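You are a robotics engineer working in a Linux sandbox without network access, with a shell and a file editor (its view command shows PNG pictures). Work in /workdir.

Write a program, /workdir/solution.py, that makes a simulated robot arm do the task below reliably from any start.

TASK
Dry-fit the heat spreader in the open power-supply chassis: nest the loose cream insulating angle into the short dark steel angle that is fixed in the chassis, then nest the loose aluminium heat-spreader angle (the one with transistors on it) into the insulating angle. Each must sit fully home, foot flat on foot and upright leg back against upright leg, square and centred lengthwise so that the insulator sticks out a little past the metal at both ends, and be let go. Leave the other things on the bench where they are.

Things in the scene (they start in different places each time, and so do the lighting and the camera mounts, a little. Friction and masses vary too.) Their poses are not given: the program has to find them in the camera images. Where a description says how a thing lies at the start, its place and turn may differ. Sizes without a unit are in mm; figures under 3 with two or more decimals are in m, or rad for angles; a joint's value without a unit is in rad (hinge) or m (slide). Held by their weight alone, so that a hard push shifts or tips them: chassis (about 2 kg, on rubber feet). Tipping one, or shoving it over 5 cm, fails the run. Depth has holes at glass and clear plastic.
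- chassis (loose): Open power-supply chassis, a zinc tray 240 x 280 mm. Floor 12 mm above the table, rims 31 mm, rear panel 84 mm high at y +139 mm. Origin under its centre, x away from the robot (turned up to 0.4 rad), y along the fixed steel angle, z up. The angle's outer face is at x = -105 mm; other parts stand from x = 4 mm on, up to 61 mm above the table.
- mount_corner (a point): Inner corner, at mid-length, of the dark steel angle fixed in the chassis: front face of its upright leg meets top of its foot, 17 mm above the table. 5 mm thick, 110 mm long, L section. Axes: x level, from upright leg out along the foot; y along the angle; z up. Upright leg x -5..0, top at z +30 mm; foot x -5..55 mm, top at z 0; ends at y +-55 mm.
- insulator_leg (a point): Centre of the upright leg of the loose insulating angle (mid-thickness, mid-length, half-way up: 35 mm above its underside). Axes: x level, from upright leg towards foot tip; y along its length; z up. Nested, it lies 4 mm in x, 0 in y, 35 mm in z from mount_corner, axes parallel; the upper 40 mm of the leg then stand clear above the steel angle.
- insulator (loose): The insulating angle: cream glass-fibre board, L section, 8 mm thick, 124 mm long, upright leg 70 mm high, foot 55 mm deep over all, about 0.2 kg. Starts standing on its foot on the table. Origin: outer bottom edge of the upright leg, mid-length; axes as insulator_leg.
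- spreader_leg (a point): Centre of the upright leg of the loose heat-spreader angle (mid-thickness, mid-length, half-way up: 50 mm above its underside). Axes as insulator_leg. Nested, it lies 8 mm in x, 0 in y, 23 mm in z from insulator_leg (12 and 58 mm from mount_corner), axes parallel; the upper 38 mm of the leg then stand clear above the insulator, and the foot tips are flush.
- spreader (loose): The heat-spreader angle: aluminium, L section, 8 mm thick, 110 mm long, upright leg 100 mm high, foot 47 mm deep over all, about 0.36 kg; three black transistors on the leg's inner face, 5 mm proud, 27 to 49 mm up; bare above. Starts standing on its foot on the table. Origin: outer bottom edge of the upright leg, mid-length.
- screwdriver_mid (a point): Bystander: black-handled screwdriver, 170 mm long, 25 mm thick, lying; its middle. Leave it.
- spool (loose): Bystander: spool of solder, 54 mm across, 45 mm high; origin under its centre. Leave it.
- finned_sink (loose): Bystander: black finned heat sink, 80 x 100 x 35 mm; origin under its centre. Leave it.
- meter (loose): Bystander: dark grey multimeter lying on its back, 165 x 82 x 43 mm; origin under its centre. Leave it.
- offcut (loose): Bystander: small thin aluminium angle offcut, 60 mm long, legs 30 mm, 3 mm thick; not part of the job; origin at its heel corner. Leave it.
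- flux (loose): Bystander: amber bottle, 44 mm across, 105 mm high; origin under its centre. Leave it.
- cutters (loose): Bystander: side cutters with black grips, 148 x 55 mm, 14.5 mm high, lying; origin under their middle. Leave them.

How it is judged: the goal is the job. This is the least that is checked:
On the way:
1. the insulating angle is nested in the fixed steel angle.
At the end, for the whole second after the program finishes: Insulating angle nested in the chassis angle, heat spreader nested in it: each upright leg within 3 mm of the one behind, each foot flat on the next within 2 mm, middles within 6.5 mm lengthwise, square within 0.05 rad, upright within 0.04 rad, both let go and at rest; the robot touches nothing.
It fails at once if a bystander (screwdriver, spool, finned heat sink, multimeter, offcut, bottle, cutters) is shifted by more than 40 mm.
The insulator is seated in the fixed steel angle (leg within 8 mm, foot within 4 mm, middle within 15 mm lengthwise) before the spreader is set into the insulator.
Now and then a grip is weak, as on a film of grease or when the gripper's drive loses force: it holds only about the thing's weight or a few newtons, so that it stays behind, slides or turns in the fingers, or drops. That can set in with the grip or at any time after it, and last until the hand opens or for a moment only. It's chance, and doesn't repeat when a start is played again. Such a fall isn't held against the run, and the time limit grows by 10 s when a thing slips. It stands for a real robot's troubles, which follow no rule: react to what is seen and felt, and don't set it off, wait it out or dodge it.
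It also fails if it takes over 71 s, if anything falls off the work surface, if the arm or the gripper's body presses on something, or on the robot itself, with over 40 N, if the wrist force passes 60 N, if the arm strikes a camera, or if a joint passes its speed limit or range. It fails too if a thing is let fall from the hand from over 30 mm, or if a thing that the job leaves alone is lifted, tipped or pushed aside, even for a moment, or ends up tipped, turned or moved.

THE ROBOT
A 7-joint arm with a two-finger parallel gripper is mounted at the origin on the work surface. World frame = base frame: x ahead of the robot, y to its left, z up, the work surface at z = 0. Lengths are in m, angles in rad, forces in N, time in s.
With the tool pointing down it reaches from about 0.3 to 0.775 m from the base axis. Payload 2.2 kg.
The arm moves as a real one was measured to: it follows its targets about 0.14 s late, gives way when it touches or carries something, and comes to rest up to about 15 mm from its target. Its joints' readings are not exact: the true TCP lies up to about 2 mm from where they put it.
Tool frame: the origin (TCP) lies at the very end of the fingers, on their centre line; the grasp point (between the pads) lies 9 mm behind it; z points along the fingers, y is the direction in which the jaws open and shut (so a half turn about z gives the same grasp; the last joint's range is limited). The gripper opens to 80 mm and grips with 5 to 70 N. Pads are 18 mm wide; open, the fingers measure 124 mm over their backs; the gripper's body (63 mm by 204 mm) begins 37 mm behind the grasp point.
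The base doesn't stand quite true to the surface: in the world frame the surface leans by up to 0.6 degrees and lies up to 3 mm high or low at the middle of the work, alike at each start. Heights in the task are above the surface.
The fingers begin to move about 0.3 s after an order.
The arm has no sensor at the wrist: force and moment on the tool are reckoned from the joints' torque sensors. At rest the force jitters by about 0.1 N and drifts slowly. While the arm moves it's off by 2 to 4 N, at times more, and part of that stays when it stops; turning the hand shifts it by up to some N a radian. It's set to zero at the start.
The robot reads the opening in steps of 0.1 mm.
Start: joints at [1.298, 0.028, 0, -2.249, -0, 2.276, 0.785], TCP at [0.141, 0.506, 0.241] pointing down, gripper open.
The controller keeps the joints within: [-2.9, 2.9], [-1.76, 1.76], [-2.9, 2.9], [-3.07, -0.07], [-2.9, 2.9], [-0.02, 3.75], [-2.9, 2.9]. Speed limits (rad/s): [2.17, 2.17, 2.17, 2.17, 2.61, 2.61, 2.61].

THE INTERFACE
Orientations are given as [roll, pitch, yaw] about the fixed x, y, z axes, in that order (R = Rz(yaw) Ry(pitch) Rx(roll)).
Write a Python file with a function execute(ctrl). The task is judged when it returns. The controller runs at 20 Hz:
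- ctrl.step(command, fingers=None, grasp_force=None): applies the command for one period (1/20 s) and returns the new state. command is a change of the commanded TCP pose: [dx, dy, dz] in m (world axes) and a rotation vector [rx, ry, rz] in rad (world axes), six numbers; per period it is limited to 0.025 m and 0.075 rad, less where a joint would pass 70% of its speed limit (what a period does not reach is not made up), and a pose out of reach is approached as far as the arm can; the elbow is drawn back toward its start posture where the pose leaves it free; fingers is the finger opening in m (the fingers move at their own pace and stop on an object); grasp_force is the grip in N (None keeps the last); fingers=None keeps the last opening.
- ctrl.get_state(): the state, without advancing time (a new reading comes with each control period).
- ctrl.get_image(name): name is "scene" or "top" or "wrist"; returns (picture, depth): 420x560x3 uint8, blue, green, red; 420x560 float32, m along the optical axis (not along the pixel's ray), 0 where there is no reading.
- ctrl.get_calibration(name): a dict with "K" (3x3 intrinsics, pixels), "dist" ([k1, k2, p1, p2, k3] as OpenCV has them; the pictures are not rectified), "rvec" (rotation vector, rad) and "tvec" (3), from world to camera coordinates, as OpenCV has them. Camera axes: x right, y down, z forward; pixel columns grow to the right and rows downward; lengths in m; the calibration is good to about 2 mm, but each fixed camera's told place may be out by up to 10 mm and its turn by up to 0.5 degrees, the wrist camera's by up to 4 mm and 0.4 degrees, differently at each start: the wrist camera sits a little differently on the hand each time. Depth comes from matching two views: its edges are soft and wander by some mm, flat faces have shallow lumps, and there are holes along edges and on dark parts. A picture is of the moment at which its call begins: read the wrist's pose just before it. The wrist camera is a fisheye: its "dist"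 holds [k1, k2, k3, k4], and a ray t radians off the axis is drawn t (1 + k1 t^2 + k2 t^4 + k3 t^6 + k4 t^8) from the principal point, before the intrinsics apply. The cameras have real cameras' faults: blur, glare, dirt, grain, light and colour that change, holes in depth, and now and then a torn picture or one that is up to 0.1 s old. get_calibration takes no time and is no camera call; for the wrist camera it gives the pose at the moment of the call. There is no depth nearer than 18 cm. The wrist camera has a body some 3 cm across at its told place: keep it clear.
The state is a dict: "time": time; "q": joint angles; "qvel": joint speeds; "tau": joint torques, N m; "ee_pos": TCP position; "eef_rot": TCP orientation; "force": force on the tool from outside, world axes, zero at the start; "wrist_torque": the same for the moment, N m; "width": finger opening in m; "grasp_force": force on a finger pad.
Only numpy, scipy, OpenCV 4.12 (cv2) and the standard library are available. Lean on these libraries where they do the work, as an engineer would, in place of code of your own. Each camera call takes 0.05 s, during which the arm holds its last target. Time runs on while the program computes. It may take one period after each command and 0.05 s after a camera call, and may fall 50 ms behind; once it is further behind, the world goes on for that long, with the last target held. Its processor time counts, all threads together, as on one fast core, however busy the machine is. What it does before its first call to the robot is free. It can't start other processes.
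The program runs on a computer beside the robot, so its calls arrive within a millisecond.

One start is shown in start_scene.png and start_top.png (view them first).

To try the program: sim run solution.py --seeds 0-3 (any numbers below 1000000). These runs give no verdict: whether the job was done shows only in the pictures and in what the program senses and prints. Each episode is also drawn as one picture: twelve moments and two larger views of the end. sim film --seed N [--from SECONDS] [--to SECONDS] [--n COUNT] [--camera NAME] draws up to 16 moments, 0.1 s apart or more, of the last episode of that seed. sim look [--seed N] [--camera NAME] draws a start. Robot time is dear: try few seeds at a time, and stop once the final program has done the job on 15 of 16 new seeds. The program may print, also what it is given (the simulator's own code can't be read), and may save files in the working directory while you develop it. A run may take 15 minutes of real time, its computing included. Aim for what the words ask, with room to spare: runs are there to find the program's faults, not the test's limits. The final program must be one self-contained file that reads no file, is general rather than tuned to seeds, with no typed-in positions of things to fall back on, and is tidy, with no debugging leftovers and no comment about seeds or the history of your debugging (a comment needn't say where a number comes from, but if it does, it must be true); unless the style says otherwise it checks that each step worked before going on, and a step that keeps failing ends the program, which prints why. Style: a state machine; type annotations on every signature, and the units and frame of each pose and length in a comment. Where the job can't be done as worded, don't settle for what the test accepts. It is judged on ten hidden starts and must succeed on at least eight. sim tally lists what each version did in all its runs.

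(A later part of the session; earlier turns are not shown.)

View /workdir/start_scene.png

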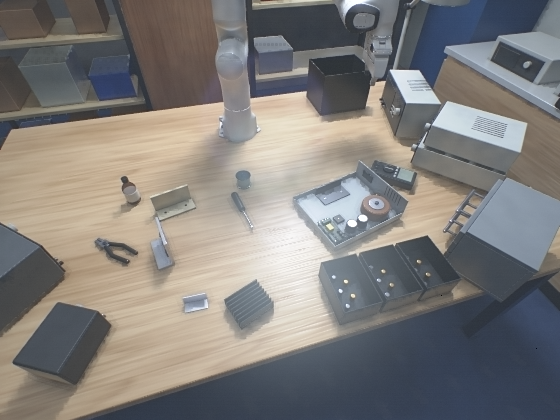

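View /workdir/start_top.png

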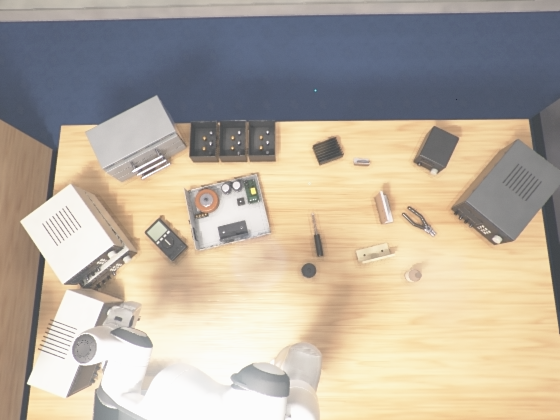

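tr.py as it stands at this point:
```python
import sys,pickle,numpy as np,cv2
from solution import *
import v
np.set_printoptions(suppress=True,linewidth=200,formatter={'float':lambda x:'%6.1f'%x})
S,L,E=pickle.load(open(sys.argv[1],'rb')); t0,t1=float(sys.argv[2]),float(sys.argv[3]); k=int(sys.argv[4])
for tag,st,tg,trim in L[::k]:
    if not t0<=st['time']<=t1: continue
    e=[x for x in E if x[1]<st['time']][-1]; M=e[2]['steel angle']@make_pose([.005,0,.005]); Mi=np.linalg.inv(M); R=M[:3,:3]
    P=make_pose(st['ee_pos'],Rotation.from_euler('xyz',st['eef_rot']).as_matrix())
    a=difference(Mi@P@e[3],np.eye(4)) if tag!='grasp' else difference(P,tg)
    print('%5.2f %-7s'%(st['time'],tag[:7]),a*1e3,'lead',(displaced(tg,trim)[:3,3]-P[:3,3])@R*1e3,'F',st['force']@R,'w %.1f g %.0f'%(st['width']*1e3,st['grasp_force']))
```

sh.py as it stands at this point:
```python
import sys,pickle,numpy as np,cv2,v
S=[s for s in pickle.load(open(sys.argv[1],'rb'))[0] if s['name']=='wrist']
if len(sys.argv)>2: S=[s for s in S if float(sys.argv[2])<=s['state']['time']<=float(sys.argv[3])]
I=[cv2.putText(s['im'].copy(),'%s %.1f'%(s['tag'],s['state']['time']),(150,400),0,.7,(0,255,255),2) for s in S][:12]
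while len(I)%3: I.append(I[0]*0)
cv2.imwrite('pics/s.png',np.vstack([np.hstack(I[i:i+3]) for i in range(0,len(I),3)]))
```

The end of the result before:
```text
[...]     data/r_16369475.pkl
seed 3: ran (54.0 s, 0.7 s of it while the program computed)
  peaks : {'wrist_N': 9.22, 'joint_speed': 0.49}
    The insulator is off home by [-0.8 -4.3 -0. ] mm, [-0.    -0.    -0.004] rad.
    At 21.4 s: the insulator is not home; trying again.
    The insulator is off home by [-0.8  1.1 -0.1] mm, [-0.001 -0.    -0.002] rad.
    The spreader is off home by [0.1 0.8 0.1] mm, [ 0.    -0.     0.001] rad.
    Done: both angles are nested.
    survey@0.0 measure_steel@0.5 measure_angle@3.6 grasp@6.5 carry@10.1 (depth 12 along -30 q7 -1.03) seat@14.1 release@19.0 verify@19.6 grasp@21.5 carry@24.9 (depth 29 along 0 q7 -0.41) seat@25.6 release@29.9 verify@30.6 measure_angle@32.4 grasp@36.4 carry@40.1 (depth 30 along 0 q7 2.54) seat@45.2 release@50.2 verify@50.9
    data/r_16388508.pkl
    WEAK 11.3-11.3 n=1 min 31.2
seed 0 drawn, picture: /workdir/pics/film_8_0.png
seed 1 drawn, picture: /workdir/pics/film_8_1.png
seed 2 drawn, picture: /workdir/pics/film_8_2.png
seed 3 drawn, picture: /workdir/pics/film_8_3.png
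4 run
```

```bash
cd /workdir; python3 tr.py data/r_16387338.pkl 25.2 26.7 2; echo; python3 tr.py data/r_16387338.pkl 7 9 3; echo; python3 tr.py data/r_16388508.pkl 14 20 3; python3 sh.py data/r_16388508.pkl 0 33
```

View /workdir/pics/s.png

```text
25.24 grasp   [   1.5   -0.8    0.8    0.1    0.1   -0.9] lead [   0.3   -0.6   -1.3] F [  -2.9    7.9    1.2] w 35.9 g 0
25.34 grasp   [   1.5   -0.8    0.7    0.2    0.0   -1.0] lead [   0.3   -0.6   -1.3] F [  -2.8    7.9    1.1] w 27.2 g 0
25.44 grasp   [   1.6   -0.8    0.7    0.4   -0.1   -0.9] lead [   0.2   -0.7   -1.3] F [  -2.9    7.9    1.1] w 17.3 g 0
25.54 grasp   [   1.4   -0.9    0.7    0.4   -0.1   -1.4] lead [   0.4   -0.6   -1.3] F [  -7.4    6.3    0.8] w 7.6 g 58
25.64 grasp   [   1.4   -1.0    0.7    0.5   -1.0   -2.4] lead [   0.4   -0.5   -1.3] F [  -3.3    7.9    1.6] w 7.6 g 60
25.79 carry   [-142.1 -437.5  -21.1   15.6   15.2 -3016.5] lead [   0.3   -0.5   -1.1] F [  -2.5    6.8    0.3] w 7.9 g 13
25.89 carry   [-142.2 -437.6  -21.1   15.7   15.2 -3016.7] lead [   0.2   -0.3    0.5] F [  -2.4    7.2    0.2] w 7.9 g 10
25.99 carry   [-142.2 -437.6  -21.1   15.7   15.2 -3016.6] lead [  -0.0   -0.1    5.3] F [  -2.2    7.1    0.3] w 7.9 g 10
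26.09 carry   [-142.1 -437.6  -21.0   15.7   15.0 -3016.5] lead [  -0.2   -0.0   13.5] F [  -2.4    7.0   -0.8] w 7.9 g 10
26.19 carry   [-142.0 -437.7  -19.8   16.0   14.8 -3016.5] lead [  -0.5    0.2   21.9] F [  -3.1    8.1   -2.8] w 7.9 g 10
26.29 carry   [-141.9 -437.7  -14.8   15.6   17.1 -3016.5] lead [  -0.8    0.4   26.6] F [  -3.2    4.6   -3.0] w 7.9 g 10
26.39 carry   [-141.6 -437.9   -6.0   15.9   18.8 -3016.4] lead [  -1.3    0.7   27.6] F [  -4.2    5.7   -3.1] w 7.9 g 10
26.49 carry   [-141.1 -438.5    5.0   17.6   18.5 -3016.3] lead [  -1.9    1.4   26.2] F [  -3.9    6.7   -4.1] w 7.2 g 10
26.64 release [-139.9 -439.4   22.4   22.4   14.4 -3015.6] lead [  -2.9    2.1   13.7] F [  -3.8    6.1    0.5] w 0.4 g 0

 7.04 grasp   [   2.0    2.2    5.6    7.6    4.1   11.6] lead [  -3.1   -1.6   -4.9] F [   3.7    1.0    1.0] w 38.0 g 0
 7.19 grasp   [   1.1    0.6   15.6    1.9   -1.2    4.0] lead [  -2.8   -0.9  -13.7] F [   2.1    0.4    1.3] w 38.0 g 0
 7.34 grasp   [  -1.1    0.4   14.1    0.9   -0.2    1.8] lead [  -0.9   -1.6  -12.5] F [   2.3    0.9    2.3] w 38.0 g 0
 7.49 grasp   [  -2.1    1.5    4.1    0.8    2.3    1.6] lead [   0.2   -3.7   -3.5] F [   1.7    2.8    2.1] w 38.0 g 0
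 7.64 grasp   [  -2.4    2.2   -1.4    0.6    2.9    1.4] lead [   1.0   -5.9    2.0] F [   3.4    0.0    0.6] w 38.0 g 0
 7.79 grasp   [  -1.4    1.2   -0.7   -0.3    0.3    0.9] lead [   1.2   -6.0    2.0] F [   3.2    0.9    1.3] w 38.0 g 0
 7.94 grasp   [  -0.2   -0.2    0.5   -1.8   -2.6    0.2] lead [   0.9   -4.7    1.0] F [   1.8    0.1    0.3] w 38.0 g 0
 8.09 grasp   [  -0.1   -0.3    0.5   -1.8   -2.6    0.2] lead [   0.7   -4.6    1.0] F [   2.1    0.1    1.3] w 38.0 g 0
 8.24 grasp   [  -0.1   -0.0    0.3   -1.5   -2.3    0.2] lead [   0.6   -4.9    1.2] F [   2.3    0.9    1.2] w 31.8 g 0
 8.39 grasp   [  -0.0    0.0    0.2   -1.4   -2.1    0.2] lead [   0.6   -4.9    1.3] F [   1.7    0.4    1.5] w 17.3 g 0
 8.54 grasp   [   0.4    0.1    0.4   -1.5   -2.6    0.4] lead [   0.1   -4.8    1.1] F [   0.8    1.1    1.0] w 7.3 g 60
 8.74 carry   [ -64.2 -459.6  -18.6    7.2   -4.0 -425.2] lead [   0.1   -4.3    1.5] F [   0.8    1.7    3.6] w 7.3 g 60
 8.89 carry   [ -64.2 -459.6  -18.6    6.8   -3.9 -424.3] lead [  -0.1   -3.7    7.0] F [   0.2    2.2    3.2] w 7.3 g 60

14.01 carry   [  14.3  -16.7  116.8   11.7    0.8   12.2] lead [   8.9   15.1    2.7] F [   0.3   -0.7   -4.2] w 7.3 g 60
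14.21 seat    [  14.7    1.0  115.4   15.0    2.3   12.6] lead [   8.3   -1.0    4.1] F [   0.2   -0.7   -3.0] w 7.3 g 60
14.36 seat    [  16.4   -0.6  113.9   15.1    4.4    7.8] lead [   6.3    0.6    5.0] F [  -0.3   -1.0   -4.8] w 7.3 g 60
14.51 seat    [  17.1   -3.1  112.9   13.7    5.9    2.8] lead [   4.7    3.1    0.1] F [  -2.3    1.1   -4.3] w 7.3 g 60
14.66 seat    [  17.5   -3.7  110.5    4.2    6.7    5.0] lead [   5.8    5.1   -6.9] F [  -2.2    0.3   -4.6] w 7.3 g 60
14.81 seat    [  18.6   -0.7  104.0    0.6    4.2    3.3] lead [   5.3    3.2  -13.0] F [   0.3   -2.7   -3.8] w 7.3 g 60
14.96 seat    [  20.3    1.1   90.6    1.8    3.2    2.5] lead [   2.7    1.1  -14.5] F [  -1.2    0.3   -4.3] w 7.3 g 60
15.11 seat    [  20.7    0.1   73.2    1.3    4.7    0.6] lead [  -0.6    1.5  -11.7] F [   2.1   -1.2   -2.4] w 7.3 g 60
15.26 seat    [  17.9   -0.4   57.0    0.3    5.1   -0.1] lead [  -1.1    1.9   -8.9] F [   0.0    1.6   -4.1] w 7.3 g 60
15.41 seat    [  14.8    0.4   44.8   -0.3    2.2    0.3] lead [  -0.3    1.1  -10.0] F [   0.3   -1.9   -4.5] w 7.3 g 60
15.56 seat    [  12.8    0.4   32.5   -0.5   -0.6    0.3] lead [   0.3    0.8  -11.0] F [  -0.2   -2.7   -3.1] w 7.3 g 60
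15.71 seat    [  11.3   -0.4   18.8   -0.6    0.8   -0.1] lead [   1.0    1.5   -4.5] F [   1.6   -0.8   -4.5] w 7.3 g 60
15.86 seat    [  10.5   -0.5    9.2   -0.4    2.3   -0.2] lead [   1.5    1.9    3.4] F [  -1.3   -0.8   -2.5] w 7.3 g 60
16.01 seat    [  11.0   -0.1    8.3   -1.4   -1.0   -0.1] lead [   0.9    1.5    3.3] F [  -0.9   -2.4    0.1] w 7.3 g 60
16.16 seat    [  11.1   -0.1    8.3   -3.2   -1.8    0.9] lead [   0.4    1.4    2.2] F [  -1.9   -2.4   -0.5] w 7.3 g 60
16.31 seat    [  11.2   -0.2    8.2   -4.4   -2.6    1.5] lead [  -0.2    1.4    1.2] F [  -1.9   -2.2    0.2] w 7.3 g 60
16.46 seat    [  11.5   -0.5    8.2   -5.3   -3.6    1.6] lead [  -1.0    1.6    0.0] F [  -2.4   -2.2    0.4] w 7.3 g 60
16.61 seat    [  11.5   -0.5    8.1   -5.8   -4.5    1.8] lead [  -1.6    1.7   -0.9] F [  -2.4   -1.1   -0.5] w 7.3 g 60
16.76 seat    [  11.3   -0.4    7.9   -5.0   -4.8    0.2] lead [  -2.0    1.7   -2.6] F [  -3.2   -1.7   -0.7] w 7.3 g 60
16.91 seat    [  11.2   -0.1    7.6   -3.3   -5.0   -3.6] lead [  -2.6    1.6   -5.2] F [  -3.0   -0.6    0.4] w 7.3 g 60
17.06 seat    [  11.1    0.4    7.0   -1.9   -5.4   -5.6] lead [  -3.1    1.0   -7.3] F [  -0.9    0.3    1.6] w 7.3 g 60
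17.21 seat    [  11.0    1.1    6.2   -1.0   -5.7   -5.5] lead [  -3.5    0.0   -9.2] F [   0.4    1.0    3.5] w 7.3 g 60
17.36 seat    [  11.0    1.5    5.6    0.3   -5.4   -3.3] lead [  -3.8   -1.0  -11.3] F [  -0.6    1.3    5.3] w 7.3 g 60
17.51 seat    [  10.7    1.3    5.0    0.4   -4.2   -1.9] lead [  -6.5   -1.6  -10.8] F [  -0.3    1.4    4.8] w 7.3 g 60
17.66 seat    [  10.3    1.4    4.7    0.7   -3.6   -0.6] lead [  -8.8   -2.4  -10.5] F [   0.7    0.9    5.4] w 7.3 g 60
17.81 seat    [   9.7    1.5    4.2    1.1   -3.9    0.7] lead [ -10.9   -3.3   -9.9] F [   1.5    1.4    6.5] w 7.3 g 60
17.96 seat    [   9.0    1.5    3.5    1.3   -3.9    1.3] lead [ -12.9   -4.0   -9.3] F [   2.1    1.9    7.5] w 7.3 g 60
18.11 seat    [   8.3    1.7    3.1    1.7   -4.0    1.7] lead [ -15.0   -5.1   -8.9] F [   2.0    0.4    7.4] w 7.3 g 60
18.26 seat    [   6.3    1.4    1.8    1.1   -1.5    1.1] lead [ -15.9   -5.6   -7.6] F [   3.1   -1.4    7.7] w 7.3 g 60
18.41 seat    [   5.0    1.1    1.2    1.1   -2.4    1.0] lead [ -17.2   -6.0   -7.0] F [   4.4   -1.7    7.1] w 7.3 g 60
18.56 seat    [   3.0   -0.0    1.3    0.3   -1.7    0.4] lead [ -18.1   -5.3   -7.0] F [   3.4   -0.5    6.4] w 7.3 g 60
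18.71 seat    [   0.4   -0.8    1.1   -0.3   -0.6    0.1] lead [ -18.3   -4.5   -6.9] F [   2.6    1.9    5.9] w 7.3 g 60
18.86 seat    [  -0.7   -0.9    1.2    0.9   -3.5   -0.3] lead [ -19.7   -3.8   -7.0] F [   5.1    1.7    5.1] w 7.3 g 60
19.06 release [  -1.1   -0.9    1.2    1.6   -5.5   -1.6] lead [ -21.1   -3.3   -7.0] F [   5.8   -0.0    4.6] w 7.3 g 60
19.21 release [  -1.2   -0.9    1.2    1.5   -5.5   -2.3] lead [ -21.1   -3.2   -7.0] F [   5.7   -0.0    4.9] w 7.3 g 60
19.36 release [  -2.8   -0.9    0.4    1.8   -2.7   -4.8] lead [ -19.7   -3.3   -6.2] F [   2.3   -0.8    2.0] w 9.5 g 1
19.51 release [ -10.9   -1.8   -3.8   -0.9   10.7   -6.3] lead [ -12.4   -2.5   -1.9] F [   1.6   -1.2   -2.3] w 23.0 g 1
19.66 verify  [ -16.8   -2.9   -6.8   -4.1   20.1   -6.0] lead [   1.3    0.3    1.0] F [   0.7   -1.2   -0.5] w 36.3 g 0
19.81 verify  [ -16.4   -4.2   -6.8   -6.1   19.4   -7.4] lead [   0.7    1.4    9.6] F [   0.9    1.0   -2.5] w 37.9 g 0
19.96 verify  [ -14.8   -4.7   -3.4   -7.6   18.8   -8.8] lead [  -1.2    1.7   33.9] F [  -1.5    2.0   -4.0] w 38.0 g 0
```

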